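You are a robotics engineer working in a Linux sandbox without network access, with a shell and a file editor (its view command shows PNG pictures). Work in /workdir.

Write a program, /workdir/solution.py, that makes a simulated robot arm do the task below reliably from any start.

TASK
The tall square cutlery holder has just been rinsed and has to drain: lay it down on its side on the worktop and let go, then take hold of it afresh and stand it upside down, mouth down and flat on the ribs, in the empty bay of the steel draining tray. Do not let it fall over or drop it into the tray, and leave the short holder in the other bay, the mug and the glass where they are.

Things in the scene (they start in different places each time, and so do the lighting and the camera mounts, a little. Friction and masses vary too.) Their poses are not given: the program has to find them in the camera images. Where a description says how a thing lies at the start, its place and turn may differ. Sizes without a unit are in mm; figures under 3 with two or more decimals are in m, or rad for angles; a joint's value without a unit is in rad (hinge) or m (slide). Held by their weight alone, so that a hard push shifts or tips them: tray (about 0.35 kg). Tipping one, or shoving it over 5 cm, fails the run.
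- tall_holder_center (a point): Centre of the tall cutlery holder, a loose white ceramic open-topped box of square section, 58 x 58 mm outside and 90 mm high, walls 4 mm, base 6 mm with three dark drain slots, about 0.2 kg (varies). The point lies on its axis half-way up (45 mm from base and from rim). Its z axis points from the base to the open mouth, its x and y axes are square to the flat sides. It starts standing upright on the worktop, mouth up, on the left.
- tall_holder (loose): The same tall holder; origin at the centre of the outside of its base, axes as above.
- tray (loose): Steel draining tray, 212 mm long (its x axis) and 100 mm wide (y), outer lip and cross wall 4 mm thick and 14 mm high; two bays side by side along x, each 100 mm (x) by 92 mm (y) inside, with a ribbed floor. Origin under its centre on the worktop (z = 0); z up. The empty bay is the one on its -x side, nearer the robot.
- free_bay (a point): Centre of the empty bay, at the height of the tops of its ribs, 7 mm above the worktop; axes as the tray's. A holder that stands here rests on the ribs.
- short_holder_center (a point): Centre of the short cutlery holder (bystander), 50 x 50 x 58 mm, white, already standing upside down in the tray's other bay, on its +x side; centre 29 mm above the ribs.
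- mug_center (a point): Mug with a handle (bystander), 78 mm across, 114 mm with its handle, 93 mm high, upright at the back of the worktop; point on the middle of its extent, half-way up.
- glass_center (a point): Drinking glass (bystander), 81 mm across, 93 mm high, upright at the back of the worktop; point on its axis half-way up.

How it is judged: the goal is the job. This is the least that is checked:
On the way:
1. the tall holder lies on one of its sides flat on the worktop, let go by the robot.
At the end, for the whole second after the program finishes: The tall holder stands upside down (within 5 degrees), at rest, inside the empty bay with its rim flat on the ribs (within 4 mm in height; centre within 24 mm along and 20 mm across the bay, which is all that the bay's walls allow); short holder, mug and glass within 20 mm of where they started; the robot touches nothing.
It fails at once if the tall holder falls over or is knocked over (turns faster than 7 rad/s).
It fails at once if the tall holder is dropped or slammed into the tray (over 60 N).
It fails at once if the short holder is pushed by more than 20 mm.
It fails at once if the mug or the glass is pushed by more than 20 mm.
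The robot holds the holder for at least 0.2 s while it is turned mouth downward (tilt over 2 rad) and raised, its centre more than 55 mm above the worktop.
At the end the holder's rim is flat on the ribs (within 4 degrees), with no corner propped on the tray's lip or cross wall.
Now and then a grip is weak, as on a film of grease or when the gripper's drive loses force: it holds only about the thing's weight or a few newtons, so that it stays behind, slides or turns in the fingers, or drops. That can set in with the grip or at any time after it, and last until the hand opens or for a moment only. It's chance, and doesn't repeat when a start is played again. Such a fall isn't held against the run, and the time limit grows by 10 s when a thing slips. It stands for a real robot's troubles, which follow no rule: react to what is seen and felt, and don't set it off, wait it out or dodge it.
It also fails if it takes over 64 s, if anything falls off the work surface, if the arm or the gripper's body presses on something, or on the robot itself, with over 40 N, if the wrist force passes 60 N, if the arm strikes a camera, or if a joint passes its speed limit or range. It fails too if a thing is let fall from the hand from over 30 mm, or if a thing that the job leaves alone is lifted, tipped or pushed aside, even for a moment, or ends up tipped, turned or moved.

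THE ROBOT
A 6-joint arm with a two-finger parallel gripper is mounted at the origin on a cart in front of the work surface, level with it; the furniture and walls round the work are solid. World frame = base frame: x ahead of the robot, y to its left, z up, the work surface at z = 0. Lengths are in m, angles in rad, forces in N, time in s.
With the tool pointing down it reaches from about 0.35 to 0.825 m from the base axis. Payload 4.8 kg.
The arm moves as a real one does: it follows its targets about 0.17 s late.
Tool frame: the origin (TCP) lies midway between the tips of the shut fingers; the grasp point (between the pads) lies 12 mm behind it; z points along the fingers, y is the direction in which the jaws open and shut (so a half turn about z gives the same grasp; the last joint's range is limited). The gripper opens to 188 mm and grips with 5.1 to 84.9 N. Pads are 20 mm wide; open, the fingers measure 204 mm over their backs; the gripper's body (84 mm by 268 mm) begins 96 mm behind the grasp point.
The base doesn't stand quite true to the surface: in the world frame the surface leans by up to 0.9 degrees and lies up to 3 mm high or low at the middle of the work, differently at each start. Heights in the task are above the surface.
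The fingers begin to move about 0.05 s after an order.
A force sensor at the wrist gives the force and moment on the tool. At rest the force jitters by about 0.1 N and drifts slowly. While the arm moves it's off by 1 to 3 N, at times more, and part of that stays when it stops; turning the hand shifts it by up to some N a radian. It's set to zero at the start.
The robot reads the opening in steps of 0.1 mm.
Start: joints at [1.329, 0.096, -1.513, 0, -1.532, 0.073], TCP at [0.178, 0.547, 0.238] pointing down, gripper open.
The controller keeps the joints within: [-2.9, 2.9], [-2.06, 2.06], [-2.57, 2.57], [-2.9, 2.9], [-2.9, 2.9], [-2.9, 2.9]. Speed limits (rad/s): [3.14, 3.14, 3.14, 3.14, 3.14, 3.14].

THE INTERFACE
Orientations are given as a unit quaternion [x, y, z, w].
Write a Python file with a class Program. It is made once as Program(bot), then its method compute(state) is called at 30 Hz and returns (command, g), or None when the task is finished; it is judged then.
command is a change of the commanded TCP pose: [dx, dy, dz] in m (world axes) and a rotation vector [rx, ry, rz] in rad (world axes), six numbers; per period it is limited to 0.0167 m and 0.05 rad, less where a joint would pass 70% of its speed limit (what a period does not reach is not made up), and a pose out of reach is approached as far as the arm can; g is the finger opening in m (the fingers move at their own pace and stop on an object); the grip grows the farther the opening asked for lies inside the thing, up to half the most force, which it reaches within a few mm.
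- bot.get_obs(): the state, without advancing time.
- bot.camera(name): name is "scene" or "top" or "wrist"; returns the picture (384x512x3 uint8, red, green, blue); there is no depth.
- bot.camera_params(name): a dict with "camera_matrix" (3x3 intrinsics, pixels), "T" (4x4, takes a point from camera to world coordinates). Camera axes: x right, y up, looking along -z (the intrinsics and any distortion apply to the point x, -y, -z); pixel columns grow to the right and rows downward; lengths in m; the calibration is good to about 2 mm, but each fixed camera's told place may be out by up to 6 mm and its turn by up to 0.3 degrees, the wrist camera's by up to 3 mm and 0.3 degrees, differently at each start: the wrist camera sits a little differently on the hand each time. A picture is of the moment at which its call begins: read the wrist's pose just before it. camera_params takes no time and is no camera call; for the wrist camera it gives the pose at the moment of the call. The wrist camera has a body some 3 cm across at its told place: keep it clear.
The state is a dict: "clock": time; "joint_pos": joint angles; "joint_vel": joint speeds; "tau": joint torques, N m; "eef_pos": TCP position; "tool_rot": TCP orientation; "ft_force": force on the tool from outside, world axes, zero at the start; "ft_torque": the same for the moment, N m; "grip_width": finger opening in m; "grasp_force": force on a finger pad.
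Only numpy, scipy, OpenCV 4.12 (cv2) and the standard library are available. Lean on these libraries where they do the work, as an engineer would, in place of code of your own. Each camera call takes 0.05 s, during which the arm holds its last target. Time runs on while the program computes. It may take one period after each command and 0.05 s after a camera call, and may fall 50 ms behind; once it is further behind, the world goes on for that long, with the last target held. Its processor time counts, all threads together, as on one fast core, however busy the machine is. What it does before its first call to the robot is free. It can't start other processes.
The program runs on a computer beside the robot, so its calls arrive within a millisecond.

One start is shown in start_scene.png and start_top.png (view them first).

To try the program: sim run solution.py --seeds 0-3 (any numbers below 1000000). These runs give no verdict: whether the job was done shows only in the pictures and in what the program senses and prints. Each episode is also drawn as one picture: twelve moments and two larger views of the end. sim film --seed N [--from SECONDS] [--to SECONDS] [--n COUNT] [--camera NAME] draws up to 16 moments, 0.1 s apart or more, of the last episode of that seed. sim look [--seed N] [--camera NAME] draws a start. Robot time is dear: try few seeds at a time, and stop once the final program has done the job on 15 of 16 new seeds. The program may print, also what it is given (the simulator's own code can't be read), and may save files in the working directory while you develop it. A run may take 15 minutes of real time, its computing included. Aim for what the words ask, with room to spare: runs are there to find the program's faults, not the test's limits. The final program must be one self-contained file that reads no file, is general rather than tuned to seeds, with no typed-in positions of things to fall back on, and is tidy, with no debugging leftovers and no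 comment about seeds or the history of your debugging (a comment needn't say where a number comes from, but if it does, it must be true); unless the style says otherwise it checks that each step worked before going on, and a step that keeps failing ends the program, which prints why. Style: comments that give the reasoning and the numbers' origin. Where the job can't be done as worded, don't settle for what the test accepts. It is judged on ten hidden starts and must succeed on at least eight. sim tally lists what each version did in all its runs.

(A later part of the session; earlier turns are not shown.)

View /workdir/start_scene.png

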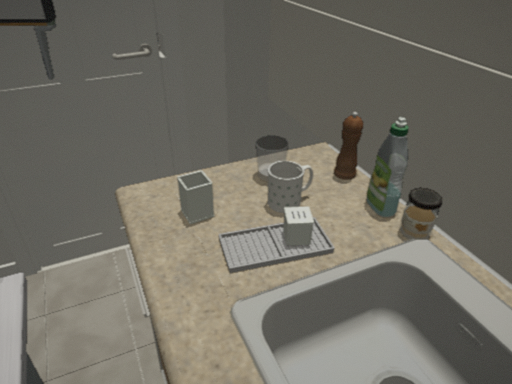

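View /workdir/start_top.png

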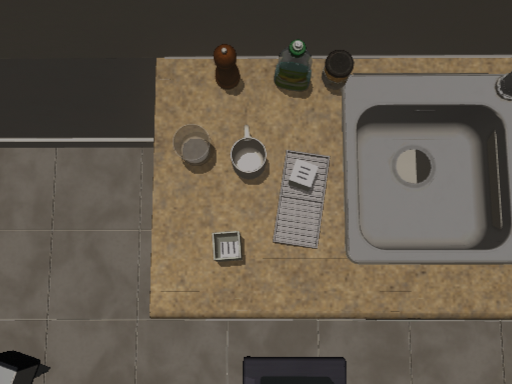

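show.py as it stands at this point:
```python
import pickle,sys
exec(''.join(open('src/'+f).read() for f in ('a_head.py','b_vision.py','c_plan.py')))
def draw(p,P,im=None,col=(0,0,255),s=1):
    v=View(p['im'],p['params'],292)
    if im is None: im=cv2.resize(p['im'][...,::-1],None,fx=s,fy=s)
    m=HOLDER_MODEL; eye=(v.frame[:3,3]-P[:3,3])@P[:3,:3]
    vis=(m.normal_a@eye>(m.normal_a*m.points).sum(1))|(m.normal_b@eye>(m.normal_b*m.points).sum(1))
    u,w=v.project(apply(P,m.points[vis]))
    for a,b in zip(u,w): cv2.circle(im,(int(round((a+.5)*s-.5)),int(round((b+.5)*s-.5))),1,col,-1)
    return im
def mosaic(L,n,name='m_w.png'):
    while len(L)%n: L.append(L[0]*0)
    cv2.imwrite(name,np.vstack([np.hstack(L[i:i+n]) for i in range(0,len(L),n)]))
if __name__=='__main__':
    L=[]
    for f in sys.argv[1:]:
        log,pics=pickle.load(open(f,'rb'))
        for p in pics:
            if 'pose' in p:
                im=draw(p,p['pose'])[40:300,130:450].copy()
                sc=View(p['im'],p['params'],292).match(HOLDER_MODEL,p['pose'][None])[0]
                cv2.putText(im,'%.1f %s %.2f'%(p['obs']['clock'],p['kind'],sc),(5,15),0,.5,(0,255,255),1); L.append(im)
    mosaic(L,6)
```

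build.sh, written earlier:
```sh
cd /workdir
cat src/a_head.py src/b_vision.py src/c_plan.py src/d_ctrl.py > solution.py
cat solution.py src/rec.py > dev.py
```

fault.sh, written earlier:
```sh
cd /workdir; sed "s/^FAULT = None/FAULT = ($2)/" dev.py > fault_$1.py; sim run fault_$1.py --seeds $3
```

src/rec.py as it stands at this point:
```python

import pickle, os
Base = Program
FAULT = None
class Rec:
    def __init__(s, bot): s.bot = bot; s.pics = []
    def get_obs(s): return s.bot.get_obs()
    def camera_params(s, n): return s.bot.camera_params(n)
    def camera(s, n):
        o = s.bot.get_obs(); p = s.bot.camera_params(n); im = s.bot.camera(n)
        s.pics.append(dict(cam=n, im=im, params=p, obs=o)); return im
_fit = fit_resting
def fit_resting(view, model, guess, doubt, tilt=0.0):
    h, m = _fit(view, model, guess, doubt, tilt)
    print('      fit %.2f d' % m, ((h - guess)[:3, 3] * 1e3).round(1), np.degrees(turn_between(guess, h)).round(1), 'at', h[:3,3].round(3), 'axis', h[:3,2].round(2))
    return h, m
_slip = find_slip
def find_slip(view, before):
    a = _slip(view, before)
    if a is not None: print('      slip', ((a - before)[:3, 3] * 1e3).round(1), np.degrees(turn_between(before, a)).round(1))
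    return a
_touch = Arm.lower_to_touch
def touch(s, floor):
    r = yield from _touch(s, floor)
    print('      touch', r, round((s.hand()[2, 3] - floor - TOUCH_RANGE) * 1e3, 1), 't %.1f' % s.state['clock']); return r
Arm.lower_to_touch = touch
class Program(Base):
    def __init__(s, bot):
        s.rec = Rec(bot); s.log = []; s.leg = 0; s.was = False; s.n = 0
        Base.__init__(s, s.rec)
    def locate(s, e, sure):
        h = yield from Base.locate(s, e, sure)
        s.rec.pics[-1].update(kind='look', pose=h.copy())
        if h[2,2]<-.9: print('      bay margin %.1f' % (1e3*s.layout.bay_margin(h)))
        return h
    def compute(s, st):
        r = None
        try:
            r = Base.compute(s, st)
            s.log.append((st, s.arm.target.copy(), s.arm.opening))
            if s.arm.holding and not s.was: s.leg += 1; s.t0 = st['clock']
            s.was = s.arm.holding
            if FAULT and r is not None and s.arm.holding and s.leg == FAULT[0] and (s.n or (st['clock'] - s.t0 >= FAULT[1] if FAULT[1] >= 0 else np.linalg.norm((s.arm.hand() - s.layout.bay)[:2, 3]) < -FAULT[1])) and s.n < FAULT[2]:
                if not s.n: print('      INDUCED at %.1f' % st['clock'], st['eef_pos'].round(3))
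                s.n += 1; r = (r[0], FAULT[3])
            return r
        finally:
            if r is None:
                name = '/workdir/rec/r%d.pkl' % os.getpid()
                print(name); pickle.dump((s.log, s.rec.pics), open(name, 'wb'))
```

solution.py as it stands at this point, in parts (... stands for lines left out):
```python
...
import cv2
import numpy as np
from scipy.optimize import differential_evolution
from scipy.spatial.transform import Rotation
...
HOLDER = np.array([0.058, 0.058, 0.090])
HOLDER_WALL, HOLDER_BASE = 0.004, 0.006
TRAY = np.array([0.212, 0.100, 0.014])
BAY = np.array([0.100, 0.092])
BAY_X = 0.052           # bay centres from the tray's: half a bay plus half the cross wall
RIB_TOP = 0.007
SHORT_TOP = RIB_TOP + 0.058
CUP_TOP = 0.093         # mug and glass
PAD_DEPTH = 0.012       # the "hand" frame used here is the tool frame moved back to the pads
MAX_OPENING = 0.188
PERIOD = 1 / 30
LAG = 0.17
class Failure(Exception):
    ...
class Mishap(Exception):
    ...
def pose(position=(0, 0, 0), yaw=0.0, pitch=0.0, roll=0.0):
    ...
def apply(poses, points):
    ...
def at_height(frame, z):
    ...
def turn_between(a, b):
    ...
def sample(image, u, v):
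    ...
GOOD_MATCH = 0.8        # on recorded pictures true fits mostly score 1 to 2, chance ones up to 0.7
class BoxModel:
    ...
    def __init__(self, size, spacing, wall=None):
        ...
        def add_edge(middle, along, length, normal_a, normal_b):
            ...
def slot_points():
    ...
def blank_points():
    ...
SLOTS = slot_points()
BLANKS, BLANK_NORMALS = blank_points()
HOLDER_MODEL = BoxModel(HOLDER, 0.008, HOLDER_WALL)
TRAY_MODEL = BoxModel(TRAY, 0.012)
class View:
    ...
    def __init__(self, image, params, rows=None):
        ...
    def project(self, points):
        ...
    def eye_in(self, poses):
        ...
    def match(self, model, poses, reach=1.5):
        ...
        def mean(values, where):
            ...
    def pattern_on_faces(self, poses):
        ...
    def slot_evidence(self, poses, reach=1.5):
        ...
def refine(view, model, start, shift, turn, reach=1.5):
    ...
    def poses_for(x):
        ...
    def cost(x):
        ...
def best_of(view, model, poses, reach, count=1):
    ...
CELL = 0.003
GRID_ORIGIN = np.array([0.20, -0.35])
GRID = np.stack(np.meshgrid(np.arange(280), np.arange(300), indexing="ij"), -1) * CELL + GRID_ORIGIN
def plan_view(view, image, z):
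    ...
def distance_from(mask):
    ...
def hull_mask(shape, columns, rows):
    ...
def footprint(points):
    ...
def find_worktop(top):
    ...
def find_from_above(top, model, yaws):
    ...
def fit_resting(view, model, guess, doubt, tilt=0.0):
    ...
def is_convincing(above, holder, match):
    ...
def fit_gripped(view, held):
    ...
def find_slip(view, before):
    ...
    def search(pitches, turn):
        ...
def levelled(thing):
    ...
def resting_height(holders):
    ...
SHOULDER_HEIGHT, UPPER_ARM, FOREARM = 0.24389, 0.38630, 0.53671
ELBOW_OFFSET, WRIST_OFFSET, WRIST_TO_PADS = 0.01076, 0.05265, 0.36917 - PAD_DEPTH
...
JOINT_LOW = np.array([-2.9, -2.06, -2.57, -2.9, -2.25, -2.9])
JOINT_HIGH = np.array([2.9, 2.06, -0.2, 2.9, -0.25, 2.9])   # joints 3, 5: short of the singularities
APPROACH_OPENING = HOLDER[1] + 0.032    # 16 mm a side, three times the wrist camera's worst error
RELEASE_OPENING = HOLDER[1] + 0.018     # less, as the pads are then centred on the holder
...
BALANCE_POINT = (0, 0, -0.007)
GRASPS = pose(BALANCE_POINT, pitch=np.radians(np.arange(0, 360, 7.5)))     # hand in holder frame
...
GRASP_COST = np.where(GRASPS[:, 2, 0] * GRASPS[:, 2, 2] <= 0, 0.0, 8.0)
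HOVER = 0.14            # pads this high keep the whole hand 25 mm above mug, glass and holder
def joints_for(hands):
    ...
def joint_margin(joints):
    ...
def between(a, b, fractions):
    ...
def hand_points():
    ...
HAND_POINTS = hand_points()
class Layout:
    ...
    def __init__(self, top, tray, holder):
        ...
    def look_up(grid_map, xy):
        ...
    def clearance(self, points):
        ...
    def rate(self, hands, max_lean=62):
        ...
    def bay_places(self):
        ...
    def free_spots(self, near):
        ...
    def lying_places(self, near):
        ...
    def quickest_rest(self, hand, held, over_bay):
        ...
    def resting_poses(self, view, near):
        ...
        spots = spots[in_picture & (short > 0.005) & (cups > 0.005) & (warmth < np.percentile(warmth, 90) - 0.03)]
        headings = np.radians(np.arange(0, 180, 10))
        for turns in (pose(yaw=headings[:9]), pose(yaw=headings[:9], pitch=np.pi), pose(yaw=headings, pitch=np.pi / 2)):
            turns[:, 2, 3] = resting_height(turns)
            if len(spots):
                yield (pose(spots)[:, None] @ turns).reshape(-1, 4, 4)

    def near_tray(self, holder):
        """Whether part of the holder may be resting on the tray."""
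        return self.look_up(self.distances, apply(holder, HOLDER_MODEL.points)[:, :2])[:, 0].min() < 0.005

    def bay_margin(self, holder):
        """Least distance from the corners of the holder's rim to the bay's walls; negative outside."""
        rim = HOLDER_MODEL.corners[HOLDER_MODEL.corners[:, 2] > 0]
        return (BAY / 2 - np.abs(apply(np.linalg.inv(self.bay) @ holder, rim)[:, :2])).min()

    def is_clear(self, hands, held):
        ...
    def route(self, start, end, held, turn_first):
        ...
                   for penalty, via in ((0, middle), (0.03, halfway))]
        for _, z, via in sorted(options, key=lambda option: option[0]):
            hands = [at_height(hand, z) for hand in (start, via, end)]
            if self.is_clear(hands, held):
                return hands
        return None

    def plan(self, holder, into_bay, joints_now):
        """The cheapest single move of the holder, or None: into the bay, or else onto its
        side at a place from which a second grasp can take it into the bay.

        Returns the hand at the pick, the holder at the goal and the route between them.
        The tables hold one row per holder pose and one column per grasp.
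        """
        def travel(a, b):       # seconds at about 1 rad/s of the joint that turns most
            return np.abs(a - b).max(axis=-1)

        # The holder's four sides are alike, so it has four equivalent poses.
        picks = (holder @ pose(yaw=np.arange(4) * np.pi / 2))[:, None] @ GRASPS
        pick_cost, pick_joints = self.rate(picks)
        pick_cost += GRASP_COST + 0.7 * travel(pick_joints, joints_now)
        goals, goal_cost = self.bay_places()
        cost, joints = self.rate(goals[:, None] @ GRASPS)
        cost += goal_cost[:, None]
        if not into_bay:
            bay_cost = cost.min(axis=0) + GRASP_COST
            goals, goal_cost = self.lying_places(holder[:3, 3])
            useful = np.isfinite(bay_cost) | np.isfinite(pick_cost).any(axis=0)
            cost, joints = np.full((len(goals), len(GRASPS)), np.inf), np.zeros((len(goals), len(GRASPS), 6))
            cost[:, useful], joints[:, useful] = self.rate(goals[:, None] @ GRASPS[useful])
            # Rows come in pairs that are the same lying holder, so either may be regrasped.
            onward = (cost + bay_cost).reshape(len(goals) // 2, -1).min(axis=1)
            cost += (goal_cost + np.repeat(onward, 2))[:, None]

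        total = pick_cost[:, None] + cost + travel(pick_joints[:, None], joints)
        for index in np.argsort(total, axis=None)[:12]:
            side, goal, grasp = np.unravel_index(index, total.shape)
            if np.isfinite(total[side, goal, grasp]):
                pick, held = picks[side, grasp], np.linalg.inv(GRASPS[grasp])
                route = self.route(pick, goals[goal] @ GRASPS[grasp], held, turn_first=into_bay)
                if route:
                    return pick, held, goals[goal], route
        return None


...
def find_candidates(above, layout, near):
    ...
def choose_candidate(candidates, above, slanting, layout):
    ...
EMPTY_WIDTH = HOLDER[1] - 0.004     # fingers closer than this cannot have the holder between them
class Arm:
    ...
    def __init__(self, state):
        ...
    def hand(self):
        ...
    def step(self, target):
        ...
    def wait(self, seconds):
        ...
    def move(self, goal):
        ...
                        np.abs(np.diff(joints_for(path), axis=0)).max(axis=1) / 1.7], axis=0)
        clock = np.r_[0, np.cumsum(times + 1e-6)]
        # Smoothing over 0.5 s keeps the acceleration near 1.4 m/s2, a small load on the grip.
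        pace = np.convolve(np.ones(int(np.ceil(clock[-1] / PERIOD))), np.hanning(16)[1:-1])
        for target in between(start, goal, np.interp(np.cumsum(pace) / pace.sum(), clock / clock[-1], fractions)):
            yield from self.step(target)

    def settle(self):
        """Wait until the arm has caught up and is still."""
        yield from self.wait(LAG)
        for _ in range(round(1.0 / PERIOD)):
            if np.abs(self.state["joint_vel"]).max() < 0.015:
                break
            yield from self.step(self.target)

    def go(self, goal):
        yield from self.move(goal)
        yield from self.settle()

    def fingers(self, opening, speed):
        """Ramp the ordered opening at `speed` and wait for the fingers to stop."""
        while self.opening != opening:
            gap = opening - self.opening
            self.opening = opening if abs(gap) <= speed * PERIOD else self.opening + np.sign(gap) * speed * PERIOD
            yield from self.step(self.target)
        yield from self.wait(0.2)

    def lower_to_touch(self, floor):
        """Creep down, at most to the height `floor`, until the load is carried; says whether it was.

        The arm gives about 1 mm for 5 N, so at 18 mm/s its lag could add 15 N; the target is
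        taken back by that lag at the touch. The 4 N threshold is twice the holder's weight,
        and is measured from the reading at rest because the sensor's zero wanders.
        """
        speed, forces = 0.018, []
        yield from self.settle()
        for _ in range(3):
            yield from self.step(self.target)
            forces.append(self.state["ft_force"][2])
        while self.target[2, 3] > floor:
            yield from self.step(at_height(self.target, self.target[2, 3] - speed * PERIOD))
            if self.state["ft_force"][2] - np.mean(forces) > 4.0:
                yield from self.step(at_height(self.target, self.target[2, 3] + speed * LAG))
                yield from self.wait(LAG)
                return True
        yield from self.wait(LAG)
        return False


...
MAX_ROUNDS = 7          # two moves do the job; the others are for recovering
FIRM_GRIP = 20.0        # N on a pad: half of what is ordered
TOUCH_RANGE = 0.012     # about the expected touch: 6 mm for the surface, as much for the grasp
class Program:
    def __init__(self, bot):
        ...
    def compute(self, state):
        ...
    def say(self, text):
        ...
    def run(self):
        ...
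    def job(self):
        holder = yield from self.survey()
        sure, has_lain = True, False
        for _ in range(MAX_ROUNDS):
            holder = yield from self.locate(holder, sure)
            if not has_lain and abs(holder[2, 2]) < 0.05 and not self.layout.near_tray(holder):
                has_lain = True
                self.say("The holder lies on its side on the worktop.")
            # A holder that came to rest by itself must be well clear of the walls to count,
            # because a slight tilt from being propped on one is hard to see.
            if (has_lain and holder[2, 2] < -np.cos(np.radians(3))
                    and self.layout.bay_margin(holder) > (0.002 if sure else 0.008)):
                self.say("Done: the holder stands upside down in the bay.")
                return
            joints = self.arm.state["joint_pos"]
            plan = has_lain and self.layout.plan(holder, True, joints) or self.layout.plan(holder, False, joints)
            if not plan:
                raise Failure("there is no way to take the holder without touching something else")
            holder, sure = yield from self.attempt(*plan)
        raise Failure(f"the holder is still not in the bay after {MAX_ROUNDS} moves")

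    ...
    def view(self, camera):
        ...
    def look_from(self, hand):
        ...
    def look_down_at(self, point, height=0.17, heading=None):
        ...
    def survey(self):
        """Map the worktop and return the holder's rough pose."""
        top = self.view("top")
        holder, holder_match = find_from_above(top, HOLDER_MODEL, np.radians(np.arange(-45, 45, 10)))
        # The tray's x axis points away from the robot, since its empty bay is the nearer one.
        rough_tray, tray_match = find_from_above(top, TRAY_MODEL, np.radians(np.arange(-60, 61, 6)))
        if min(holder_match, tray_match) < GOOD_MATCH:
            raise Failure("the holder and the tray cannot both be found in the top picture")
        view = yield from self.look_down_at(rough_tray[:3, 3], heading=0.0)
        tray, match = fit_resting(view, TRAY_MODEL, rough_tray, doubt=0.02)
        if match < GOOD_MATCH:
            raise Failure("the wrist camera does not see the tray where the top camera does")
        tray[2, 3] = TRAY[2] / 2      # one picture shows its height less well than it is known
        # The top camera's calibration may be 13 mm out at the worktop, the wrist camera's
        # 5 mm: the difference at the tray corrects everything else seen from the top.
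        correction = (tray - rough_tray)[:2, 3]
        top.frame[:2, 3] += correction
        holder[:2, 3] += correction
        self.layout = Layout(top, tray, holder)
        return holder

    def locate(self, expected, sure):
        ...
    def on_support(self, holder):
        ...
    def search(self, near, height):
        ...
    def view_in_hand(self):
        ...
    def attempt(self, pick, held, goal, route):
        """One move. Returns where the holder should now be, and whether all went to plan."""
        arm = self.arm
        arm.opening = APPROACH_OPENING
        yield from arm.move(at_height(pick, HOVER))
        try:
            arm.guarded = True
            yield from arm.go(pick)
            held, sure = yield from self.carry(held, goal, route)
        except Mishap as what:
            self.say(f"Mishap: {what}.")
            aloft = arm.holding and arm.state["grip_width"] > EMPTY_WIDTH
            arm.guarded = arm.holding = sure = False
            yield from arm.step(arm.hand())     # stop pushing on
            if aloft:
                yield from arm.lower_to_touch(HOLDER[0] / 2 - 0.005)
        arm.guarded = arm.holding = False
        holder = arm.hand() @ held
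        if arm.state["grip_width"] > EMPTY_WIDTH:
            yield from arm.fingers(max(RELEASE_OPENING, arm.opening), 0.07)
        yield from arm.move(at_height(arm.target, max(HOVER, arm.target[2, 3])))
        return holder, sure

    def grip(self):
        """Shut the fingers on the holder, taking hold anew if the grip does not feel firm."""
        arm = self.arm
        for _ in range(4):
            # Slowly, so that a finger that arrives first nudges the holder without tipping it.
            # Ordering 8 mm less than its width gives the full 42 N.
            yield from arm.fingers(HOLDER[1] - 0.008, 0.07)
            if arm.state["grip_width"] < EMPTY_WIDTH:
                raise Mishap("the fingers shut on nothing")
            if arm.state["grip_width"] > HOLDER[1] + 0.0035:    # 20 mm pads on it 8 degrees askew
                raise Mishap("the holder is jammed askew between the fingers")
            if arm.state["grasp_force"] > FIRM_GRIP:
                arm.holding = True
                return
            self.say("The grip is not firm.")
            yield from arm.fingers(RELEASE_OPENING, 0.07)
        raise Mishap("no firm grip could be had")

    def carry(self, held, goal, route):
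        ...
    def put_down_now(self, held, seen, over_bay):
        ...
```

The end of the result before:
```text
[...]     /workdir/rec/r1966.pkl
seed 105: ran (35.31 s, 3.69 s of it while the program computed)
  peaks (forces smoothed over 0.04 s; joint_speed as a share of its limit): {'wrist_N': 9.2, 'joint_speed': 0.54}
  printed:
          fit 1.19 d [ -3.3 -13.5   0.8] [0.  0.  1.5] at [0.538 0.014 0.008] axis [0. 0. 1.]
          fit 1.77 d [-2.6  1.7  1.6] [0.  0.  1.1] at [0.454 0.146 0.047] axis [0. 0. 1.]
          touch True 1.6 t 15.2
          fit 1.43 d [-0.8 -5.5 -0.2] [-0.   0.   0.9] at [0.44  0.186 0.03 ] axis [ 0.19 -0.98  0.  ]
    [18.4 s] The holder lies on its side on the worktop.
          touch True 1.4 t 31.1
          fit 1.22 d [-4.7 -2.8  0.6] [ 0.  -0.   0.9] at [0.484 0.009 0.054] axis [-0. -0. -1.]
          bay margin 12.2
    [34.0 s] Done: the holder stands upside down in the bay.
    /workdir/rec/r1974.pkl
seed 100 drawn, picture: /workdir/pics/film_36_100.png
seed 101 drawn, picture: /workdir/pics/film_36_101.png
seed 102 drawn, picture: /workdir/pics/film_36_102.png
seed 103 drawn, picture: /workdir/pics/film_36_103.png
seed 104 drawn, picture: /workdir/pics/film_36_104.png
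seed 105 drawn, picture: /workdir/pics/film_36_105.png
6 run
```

```bash
cd /workdir; python3 - <<'E'
s=open('src/c_plan.py').read()
s=s.replace('''    def near_tray(self, holder):
        """Whether part of the holder may be resting on the tray."""
        return self.look_up(self.distances, apply(holder, HOLDER_MODEL.points)[:, :2])[:, 0].min() < 0.005
''','''    def near_tray(self, holder, gap=0.005):
        """Whether, seen from above, any part of the holder is within `gap` of the tray."""
        return self.look_up(self.distances, apply(holder, HOLDER_MODEL.points)[:, :2])[:, 0].min() < gap
''')
s=s.replace('''    def plan(self, holder''','''    def with_stop_before_tray(self, route, held):
        """The route with an extra stop 20 mm short of the tray, unless one is near there already.

        The grip is checked at every stop. A holder that had slid down to the worktop
        unnoticed would be dragged into the lip and shove the tray.
        """
        path = between(route[-2], route[-1], np.linspace(0, 1, 25))
        first_near = np.argmax([self.near_tray(hand @ held, gap=0.02) for hand in path])
        stop = path[max(first_near - 1, 0)]
        return route[:-1] + [stop, route[-1]] if np.linalg.norm((stop - path[0])[:3, 3]) > 0.02 else route

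    def plan(self, holder''')
s=s.replace("                    return pick, held, goals[goal], route\n","                    return pick, held, goals[goal], self.with_stop_before_tray(route, held) if into_bay else route\n")
s=s.replace("Returns the hand at the pick, the holder at the goal and the route between them.","Returns the hand at the pick, the holder in the hand, the holder at the goal and the route.")
open('src/c_plan.py','w').write(s)
s=open('src/d_ctrl.py').read()
s=s.replace("            yield from arm.step(arm.hand())     # stop pushing on\n","            yield from arm.halt()\n")
s=s.replace('''    def settle(self):''','''    def halt(self):
        """Take the target back to where the lagging arm is, as fast as the controller accepts."""
        start, here = self.target, self.hand()
        count = int(max(np.linalg.norm((here - start)[:3, 3]) / 0.013, np.linalg.norm(turn_between(start, here)) / 0.04)) + 1
        for target in between(start, here, np.arange(1, count + 1) / count):
            yield from self.step(target)

    def settle(self):''')
old=s[s.index("    def fingers"):s.index("    def lower_to_touch")]
s=s.replace(old,'''    def fingers(self, opening):
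        """Move the fingers at about a third of their own pace, so that one that arrives
        first nudges the holder without tipping it, and one that leaves does not flick it."""
        count = int(abs(opening - self.opening) / (0.07 * PERIOD)) + 1
        for self.opening in np.linspace(self.opening, opening, count + 1)[1:]:
            yield from self.step(self.target)
        yield from self.wait(0.2)       # they trail their order by 0.12 s

''')
s=s.replace("arm.opening), 0.07)","arm.opening))").replace("RELEASE_OPENING, 0.07)","RELEASE_OPENING)").replace("- 0.008, 0.07)","- 0.008)")
s=s.replace("            # Slowly, so that a finger that arrives first nudges the holder without tipping it.\n","")
s=s.replace('''        if match < GOOD_MATCH:
            raise Failure("the wrist''','''        if match < 0.6:     # lenient, as the sink or the short holder may spoil part of its outline
            raise Failure("the wrist''')
s=s.replace('''            plan = has_lain and self.layout.plan(holder, True, joints) or self.layout.plan(holder, False, joints)
''','''            plan = self.layout.plan(holder, True, joints) if has_lain else None
            # Until it has lain, or if it cannot reach the bay in one move, it goes on its side.
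            plan = plan or self.layout.plan(holder, False, joints)
''')
open('src/d_ctrl.py','w').write(s)
E
sh build.sh; cat > t6.py <<'E'
from show import *
import glob
exec(open('solution.py').read())
L=[]
for f in sorted(glob.glob('rec/r*.pkl'))[-12:]+glob.glob('data/*.pkl'):
    d=pickle.load(open(f,'rb'))
    im,pr=d['top'] if isinstance(d,dict) else (d[1][0]['im'],d[1][0]['params'])
    top=View(im,pr); H,a=find_from_above(top,HOLDER_MODEL,np.radians(np.arange(-45,45,10))); T,b=find_from_above(top,TRAY_MODEL,np.radians(np.arange(-60,61,6)))
    l=Layout(top,T,H); p=l.plan(H,False,np.array([.3,0,-1.7,0,-1.5,.3])); p2=l.plan(p[2],True,joints_for(p[3][-1][None])[0])
    g=lambda h:round(1000*l.clearance(apply(h[None],HAND_POINTS))[0])
    print(f,round(a,2),round(b,2),[g(h) for h in (p[0],p[2]@np.linalg.inv(p[1]),p2[0],p2[2]@np.linalg.inv(p2[1]))],len(p2[3]),round(1000*l.bay_margin(p2[2])),[bool(np.linalg.inv(x[1])[2,0]*np.linalg.inv(x[1])[2,2]<=0) for x in (p,p2)],p[3][0][2,3].round(3),p2[3][0][2,3].round(3))
    im=cv2.resize(plan_view(top,im,CUP_TOP)[...,::-1],None,fx=2,fy=2); m=cv2.resize((l.distances[...,2]==0).astype('u1'),None,fx=2,fy=2,interpolation=0)
    cv2.drawContours(im,cv2.findContours(m,0,1)[0],-1,(0,0,255),1); L.append(im[::-1,::-1][90:480,100:420])
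mosaic(L,6)
E
python3 t6.py; sh fault.sh F "2,-0.16,60,0.0586" 14;  sh fault.sh B "1,2.9,12,0.07" 13
```

View /workdir/m_w.png

```text
rec/r1638.pkl 1.84 1.35 [38, 28, 29, 27] 4 12 [True, True] 0.075 0.088
rec/r1662.pkl 1.75 1.41 [37, 28, 29, 30] 4 17 [True, True] 0.075 0.088
rec/r1684.pkl 1.72 1.34 [37, 28, 29, 30] 4 17 [True, True] 0.075 0.088
rec/r1776.pkl 1.85 1.46 [38, 28, 29, 30] 4 17 [True, True] 0.075 0.088
rec/r1779.pkl 1.8 1.56 [27, 29, 29, 30] 4 17 [True, True] 0.075 0.088
rec/r1816.pkl 1.9 1.56 [37, 28, 29, 30] 4 17 [True, True] 0.075 0.088
rec/r1927.pkl 1.73 1.3 [37, 28, 29, 27] 4 12 [True, True] 0.075 0.088
rec/r1929.pkl 1.84 1.57 [13, 26, 29, 30] 4 17 [True, True] 0.075 0.088
rec/r1933.pkl 1.71 1.39 [24, 26, 29, 30] 4 17 [True, True] 0.15 0.088
rec/r1935.pkl 1.78 1.29 [19, 29, 29, 28] 4 12 [True, True] 0.075 0.088
rec/r1966.pkl 1.96 1.41 [30, 26, 29, 28] 4 12 [True, True] 0.075 0.088
rec/r1974.pkl 1.66 1.45 [37, 28, 29, 30] 4 17 [True, True] 0.075 0.088
data/s4_927.pkl 1.84 1.34 [38, 28, 29, 27] 4 12 [True, True] 0.075 0.088
data/s9_964.pkl 1.72 1.34 [37, 28, 29, 30] 4 17 [True, True] 0.075 0.088
data/s5_924.pkl 1.84 1.28 [37, 28, 29, 30] 4 17 [True, True] 0.075 0.088
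data/s2_921.pkl 1.99 1.66 [37, 28, 29, 30] 4 17 [True, True] 0.075 0.088
data/s1_886.pkl 1.77 1.67 [38, 29, 27, 30] 4 17 [True, True] 0.075 0.088
data/s6_955.pkl 1.75 1.41 [37, 28, 29, 30] 4 17 [True, True] 0.075 0.088
data/s10_988.pkl 1.85 1.46 [38, 28, 29, 30] 4 17 [True, True] 0.075 0.088
data/s7_958.pkl 1.77 1.53 [38, 29, 29, 30] 4 17 [True, True] 0.075 0.088
data/s8_961.pkl 1.79 1.35 [37, 28, 29, 30] 4 12 [True, True] 0.075 0.137
data/s3_925.pkl 1.83 1.35 [38, 29, 28, 6] 4 16 [True, True] 0.075 0.1
data/s0_885.pkl 1.99 1.57 [38, 28, 29, 30] 4 12 [True, True] 0.075 0.088
data/s11_991.pkl 2.02 1.6 [38, 29, 29, 30] 4 17 [True, True] 0.075 0.1
seed 14: ran (52.98 s, 5.59 s of it while the program computed)
  peaks (forces smoothed over 0.04 s; joint_speed as a share of its limit): {'wrist_N': 9.84, 'joint_speed': 0.55}
  printed:
          fit 1.22 d [-3.4 -5.5 -4.4] [0.  0.  0.4] at [0.597 0.045 0.003] axis [0. 0. 1.]
          fit 1.66 d [ 4.2 -1.2 -3.1] [0.  0.  1.3] at [0.423 0.225 0.042] axis [0. 0. 1.]
    [ 8.3 s] The grip is not firm.
          touch True -1.0 t 16.6
          fit 1.45 d [-1.2  2.3 -0.2] [-0.  -0.   0.3] at [0.47  0.254 0.028] axis [ 0.18 -0.98 -0.  ]
    [19.8 s] The holder lies on its side on the worktop.
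          INDUCED at 29.4 [0.5   0.188 0.076]
          slip [-18.3   0.   30.8] [0. 0. 0.]
    [29.7 s] The holder has slipped 36 mm in the fingers.
    [29.7 s] The grip is weak; setting the holder down.
          touch False -12.3 t 31.2
          fit 1.05 d [-2.   0.9  5. ] [0.  0.  0.9] at [0.51  0.137 0.05 ] axis [0. 0. 1.]
          fit 0.41 d [ 0.4 -1.2  2.3] [ 0.   0.  -1.3] at [0.53  0.051 0.058] axis [0. 0. 1.]
          fit 1.51 d [-2.   0.9  2.6] [-0.   0.   1.5] at [0.51  0.137 0.048] axis [ 0.  0. -1.]
          fit 0.27 d [-2.9 -1.1  6.1] [-0.  -0.  -8.1] at [0.515 0.111 0.051] axis [ 0.  0. -1.]
          fit 0.44 d [ 4.1  1.3 -7.9] [-0.   0.   0.6] at [0.51  0.149 0.021] axis [-0.18  0.98  0.  ]
          fit 0.33 d [-1.8  0.7 -4. ] [0.  0.  1.8] at [0.36  0.257 0.025] axis [0.75 0.67 0.  ]
          fit 1.36 d [ 4.3  2.5 -3.3] [ 0.   0.  -0.4] at [0.514 0.139 0.044] axis [ 0.  0. -1.]
          fit 1.51 d [-4.2 -2.5  3.3] [-0.  -0.   0.4] at [0.51  0.137 0.048] axis [ 0.  0. -1.]
          fit 1.09 d [ 0.8  0.8 -1.7] [0.  0.  0.8] at [0.511 0.138 0.048] axis [0. 0. 1.]
          fit 1.05 d [-0.7 -0.8  1.6] [ 0.   0.  -0.9] at [0.51  0.137 0.05 ] axis [0. 0. 1.]
          fit 0.26 d [ 8.2  5.6 -4.5] [-0.   0.   1.9] at [0.518 0.155 0.017] axis [-0.22  0.98  0.  ]
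          fit 0.44 d [-8.2 -5.6  4.8] [ 0.  -0.  -1.8] at [0.51  0.149 0.021] axis [-0.19  0.98  0.  ]
          fit 0.29 d [ 8.6  5.4 -4. ] [ 0. -0. -0.] at [0.519 0.155 0.017] axis [ 0.18 -0.98 -0.  ]
          fit 0.44 d [-8.6 -5.4  4.1] [ 0. -0. -0.] at [0.51  0.149 0.021] axis [ 0.18 -0.98 -0.  ]
          bay margin -88.7
          touch True -0.2 t 49.0
          fit 0.97 d [-2.3 -0.3  2.9] [ 0.  -0.  -0.8] at [0.543 0.036 0.055] axis [ 0.  0. -1.]
          bay margin 16.2
    [51.6 s] Done: the holder stands upside down in the bay.
    /workdir/rec/r2057.pkl
seed 14 drawn, picture: /workdir/pics/film_37_14.png
1 run
seed 13: ran (49.45 s, 3.67 s of it while the program computed)
  peaks (forces smoothed over 0.04 s; joint_speed as a share of its limit): {'wrist_N': 7.87, 'joint_speed': 0.54}
  printed:
          fit 1.40 d [-5.9 -2.7 -1. ] [0.  0.  0.6] at [0.571 0.035 0.006] axis [0. 0. 1.]
          fit 1.80 d [ 1.1 -2.2  2.7] [0.  0.  0.6] at [0.462 0.289 0.048] axis [0. 0. 1.]
          INDUCED at 11.2 [0.47  0.252 0.064]
    [11.8 s] Mishap: the holder is not between the fingers.
          fit 1.46 d [-0.3 -1.6  0.3] [0.  0.  1.9] at [0.452 0.296 0.045] axis [0. 0. 1.]
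          fit 0.31 d [ 2.5 -3.9  5.2] [ 0.   0.  -6.7] at [0.544 0.396 0.05 ] axis [0. 0. 1.]
          fit 0.98 d [-0.4 -1.3 -0.5] [0.  0.  1.6] at [0.452 0.297 0.045] axis [ 0.  0. -1.]
          fit 0.28 d [ 0.2 -3.1  6.1] [0.  0.  2.5] at [0.452 0.397 0.051] axis [ 0.  0. -1.]
          fit 0.62 d [ 2.1 -1.2  3.7] [ 0. -0.  2.] at [0.436 0.303 0.033] axis [0.98 0.21 0.  ]
          fit 0.47 d [-1.3 -2.3 -1.7] [0.  0.  2.5] at [0.301 0.182 0.027] axis [1.   0.04 0.  ]
          fit 1.34 d [ 4.8  4.  -0.5] [ 0.  0. -0.] at [0.457 0.3   0.045] axis [0. 0. 1.]
          fit 1.46 d [-4.7 -4.1  1.2] [ 0.   0.  -0.1] at [0.452 0.296 0.046] axis [0. 0. 1.]
          fit 0.87 d [ 5.4  3.8 -0.1] [ 0.  -0.   0.2] at [0.457 0.3   0.044] axis [ 0.  0. -1.]
          fit 0.98 d [-5.4 -3.8 -0.1] [ 0.   0.  -0.2] at [0.452 0.297 0.044] axis [ 0.  0. -1.]
          fit 0.17 d [10.9 -4.5 -4.1] [-0.   0.  -0.5] at [0.447 0.298 0.029] axis [0.98 0.2  0.  ]
          fit 0.62 d [-10.9   4.5   4. ] [ 0.  -0.   0.6] at [0.436 0.303 0.033] axis [0.98 0.21 0.  ]
          fit 0.32 d [ 7.4 -5.2 -2. ] [ 0.  -0.   0.6] at [0.443 0.298 0.031] axis [-0.98 -0.22 -0.  ]
          fit 0.62 d [-7.4  5.2  1.6] [-0.   0.  -0.6] at [0.436 0.303 0.032] axis [-0.98 -0.21 -0.  ]
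          touch True 3.3 t 29.5
          fit 1.41 d [1.6 3.5 0.5] [0.  0.  0.2] at [0.442 0.283 0.033] axis [-0.18  0.98  0.  ]
    [32.9 s] The holder lies on its side on the worktop.
          touch True 1.0 t 45.6
          fit 1.02 d [-4.  -1.8 -1. ] [-0.   0.   0.3] at [0.517 0.041 0.052] axis [-0. -0. -1.]
          bay margin 15.9
    [48.1 s] Done: the holder stands upside down in the bay.
    /workdir/rec/r2080.pkl
seed 13 drawn, picture: /workdir/pics/film_38_13.png
1 run
```

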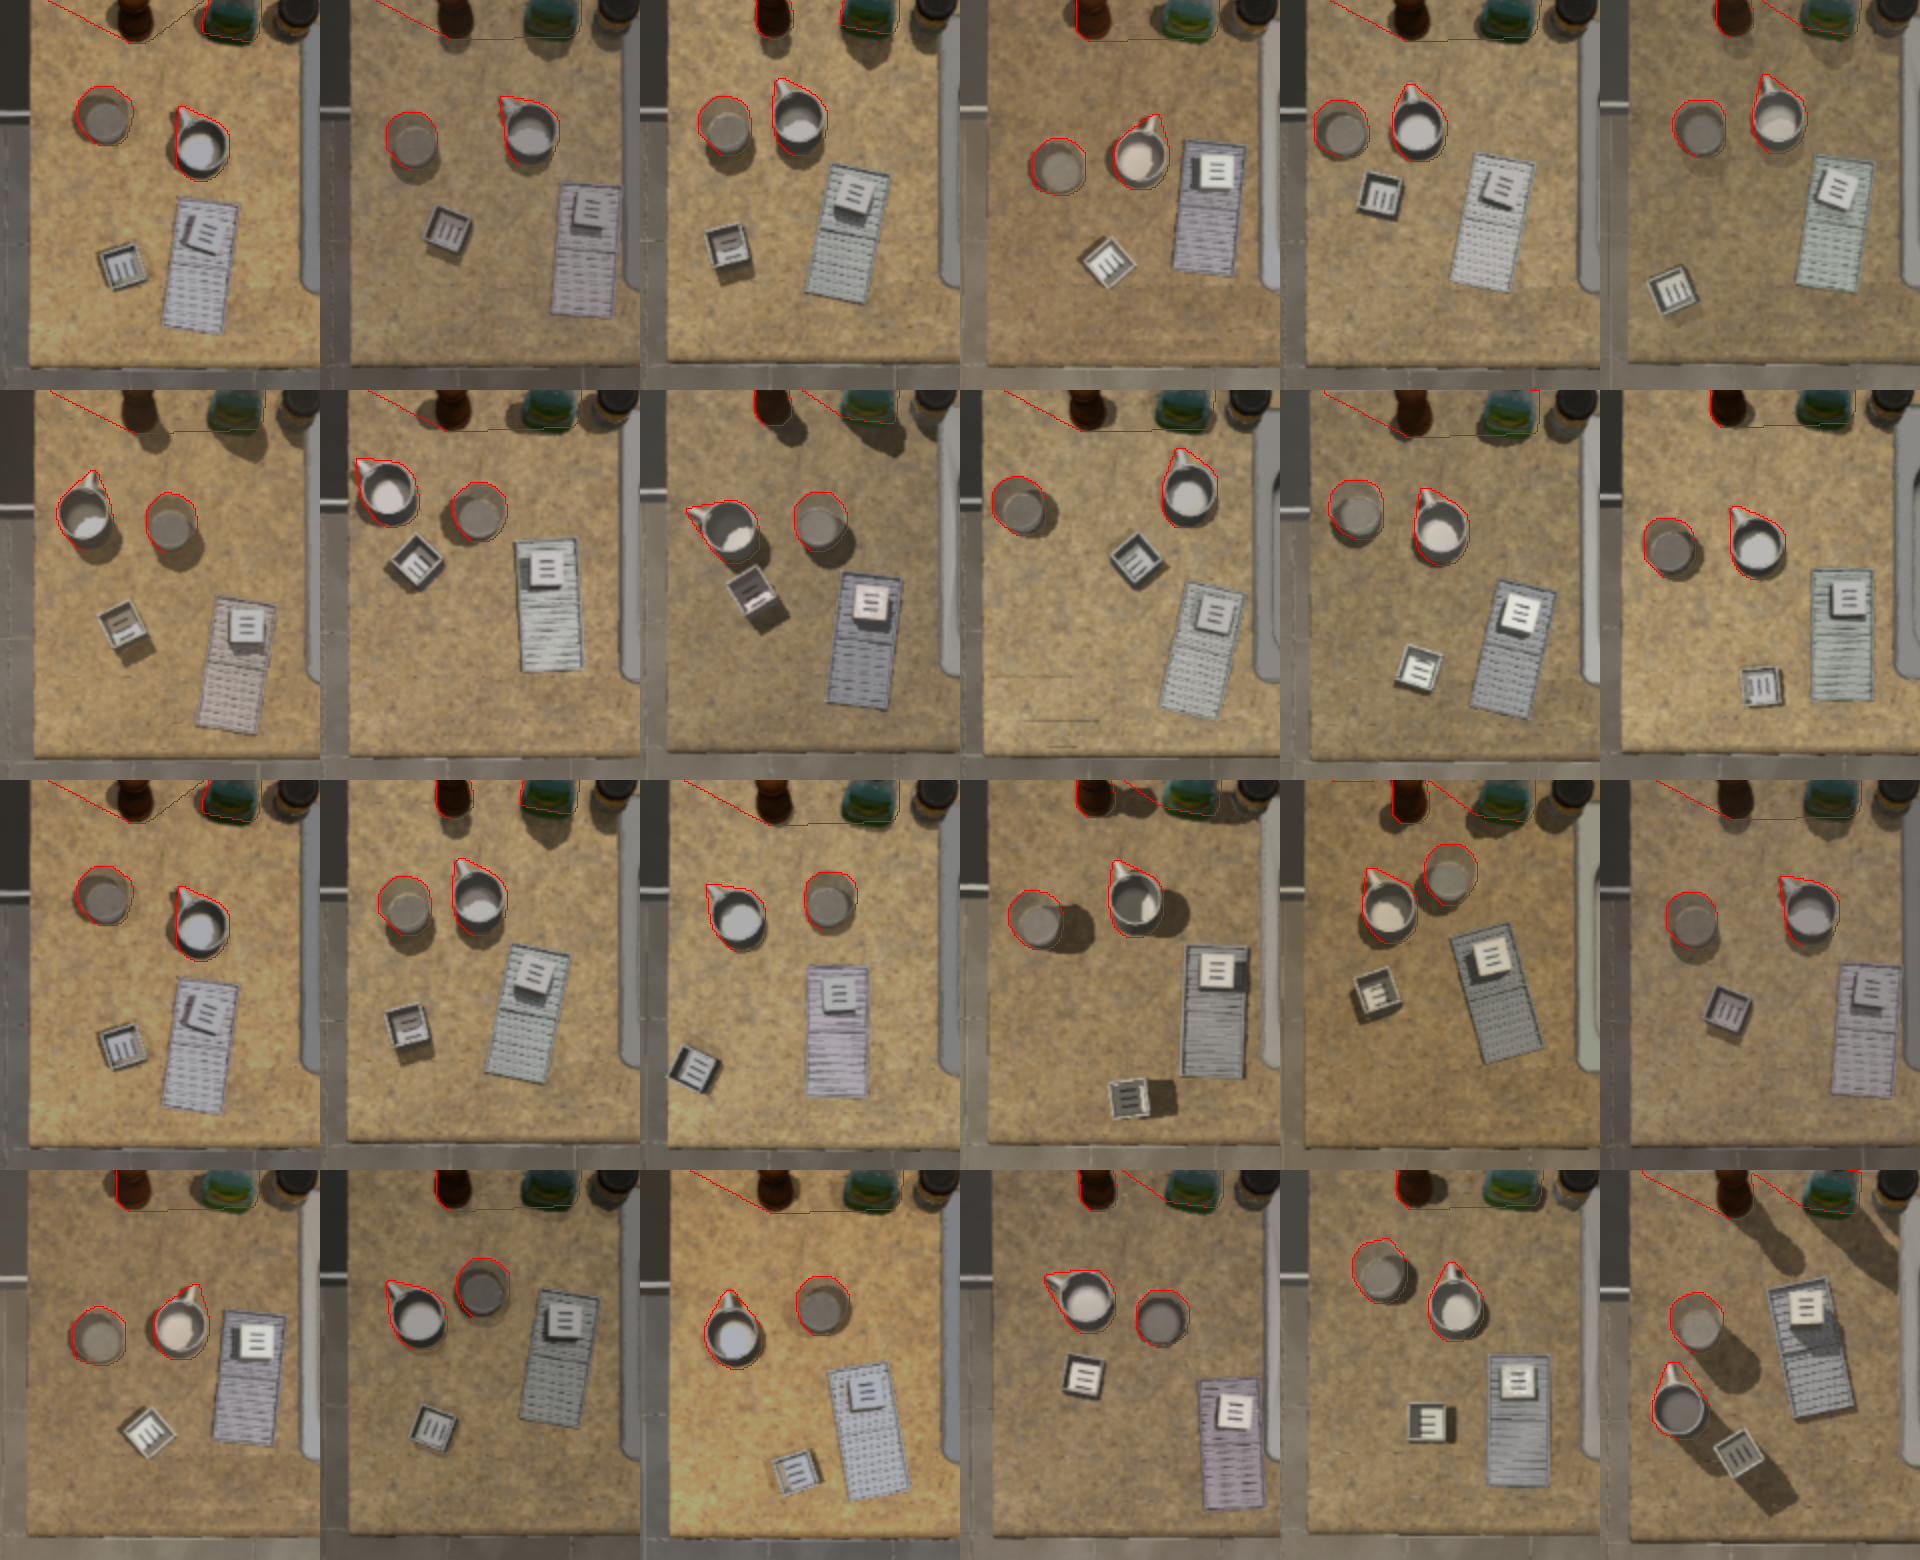

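```bash
cd /workdir; cat > t7.py <<'E'
import pickle,glob,sys
exec(open('solution.py').read())
from multiprocessing import Pool
def job(f):
    rng=np.random.default_rng(hash(f)%1000)
    d=pickle.load(open(f,'rb')); im,pr=d['top'] if isinstance(d,dict) else (d[1][0]['im'],d[1][0]['params'])
    top=View(im,pr); H,a=find_from_above(top,HOLDER_MODEL,np.radians(np.arange(-45,45,10))); T,b=find_from_above(top,TRAY_MODEL,np.radians(np.arange(-60,61,6)))
    l=Layout(top,T,H); out=[]
    while len(out)<15:
        xy=rng.uniform((.41,.1),(.68,.33)); dd=l.look_up(l.distances,xy)
        if dd[2]<.05 or dd[0]<.055 or (dd[2]>.075 and rng.random()<.7): continue
        h=pose((*xy,.045),rng.uniform(0,1.57)); p=l.plan(h,False,np.array([.3,0,-1.7,0,-1.5,.3]))
        p2=p and l.plan(p[2],True,joints_for(p[3][-1][None])[0])
        out.append((bool(p),bool(p2),l.clearance(apply(p[0][None],HAND_POINTS))[0] if p else -1,p[3][0][2,3] if p else 0,*xy))
    return out
R=np.array(sum(Pool(4).map(job,sorted(glob.glob('rec/r*.pkl'))[-14:]+glob.glob('data/*.pkl')),[]))
print(len(R),R[:,0].mean(),R[:,1].mean(),np.percentile(R[:,2],[1,5,20,50]),np.percentile(R[:,3],[50,80,95])); print(R[R[:,1]==0].round(3))
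E
OMP_NUM_THREADS=1 OPENBLAS_NUM_THREADS=1 python3 t7.py
```

```text
390 0.9923076923076923 0.9923076923076923 [0.00567    0.015      0.02765863 0.03744365] [0.075 0.075 0.075]
[[ 0.     0.    -1.     0.     0.653  0.162]
 [ 0.     0.    -1.     0.     0.637  0.18 ]
 [ 0.     0.    -1.     0.     0.614  0.162]]
```

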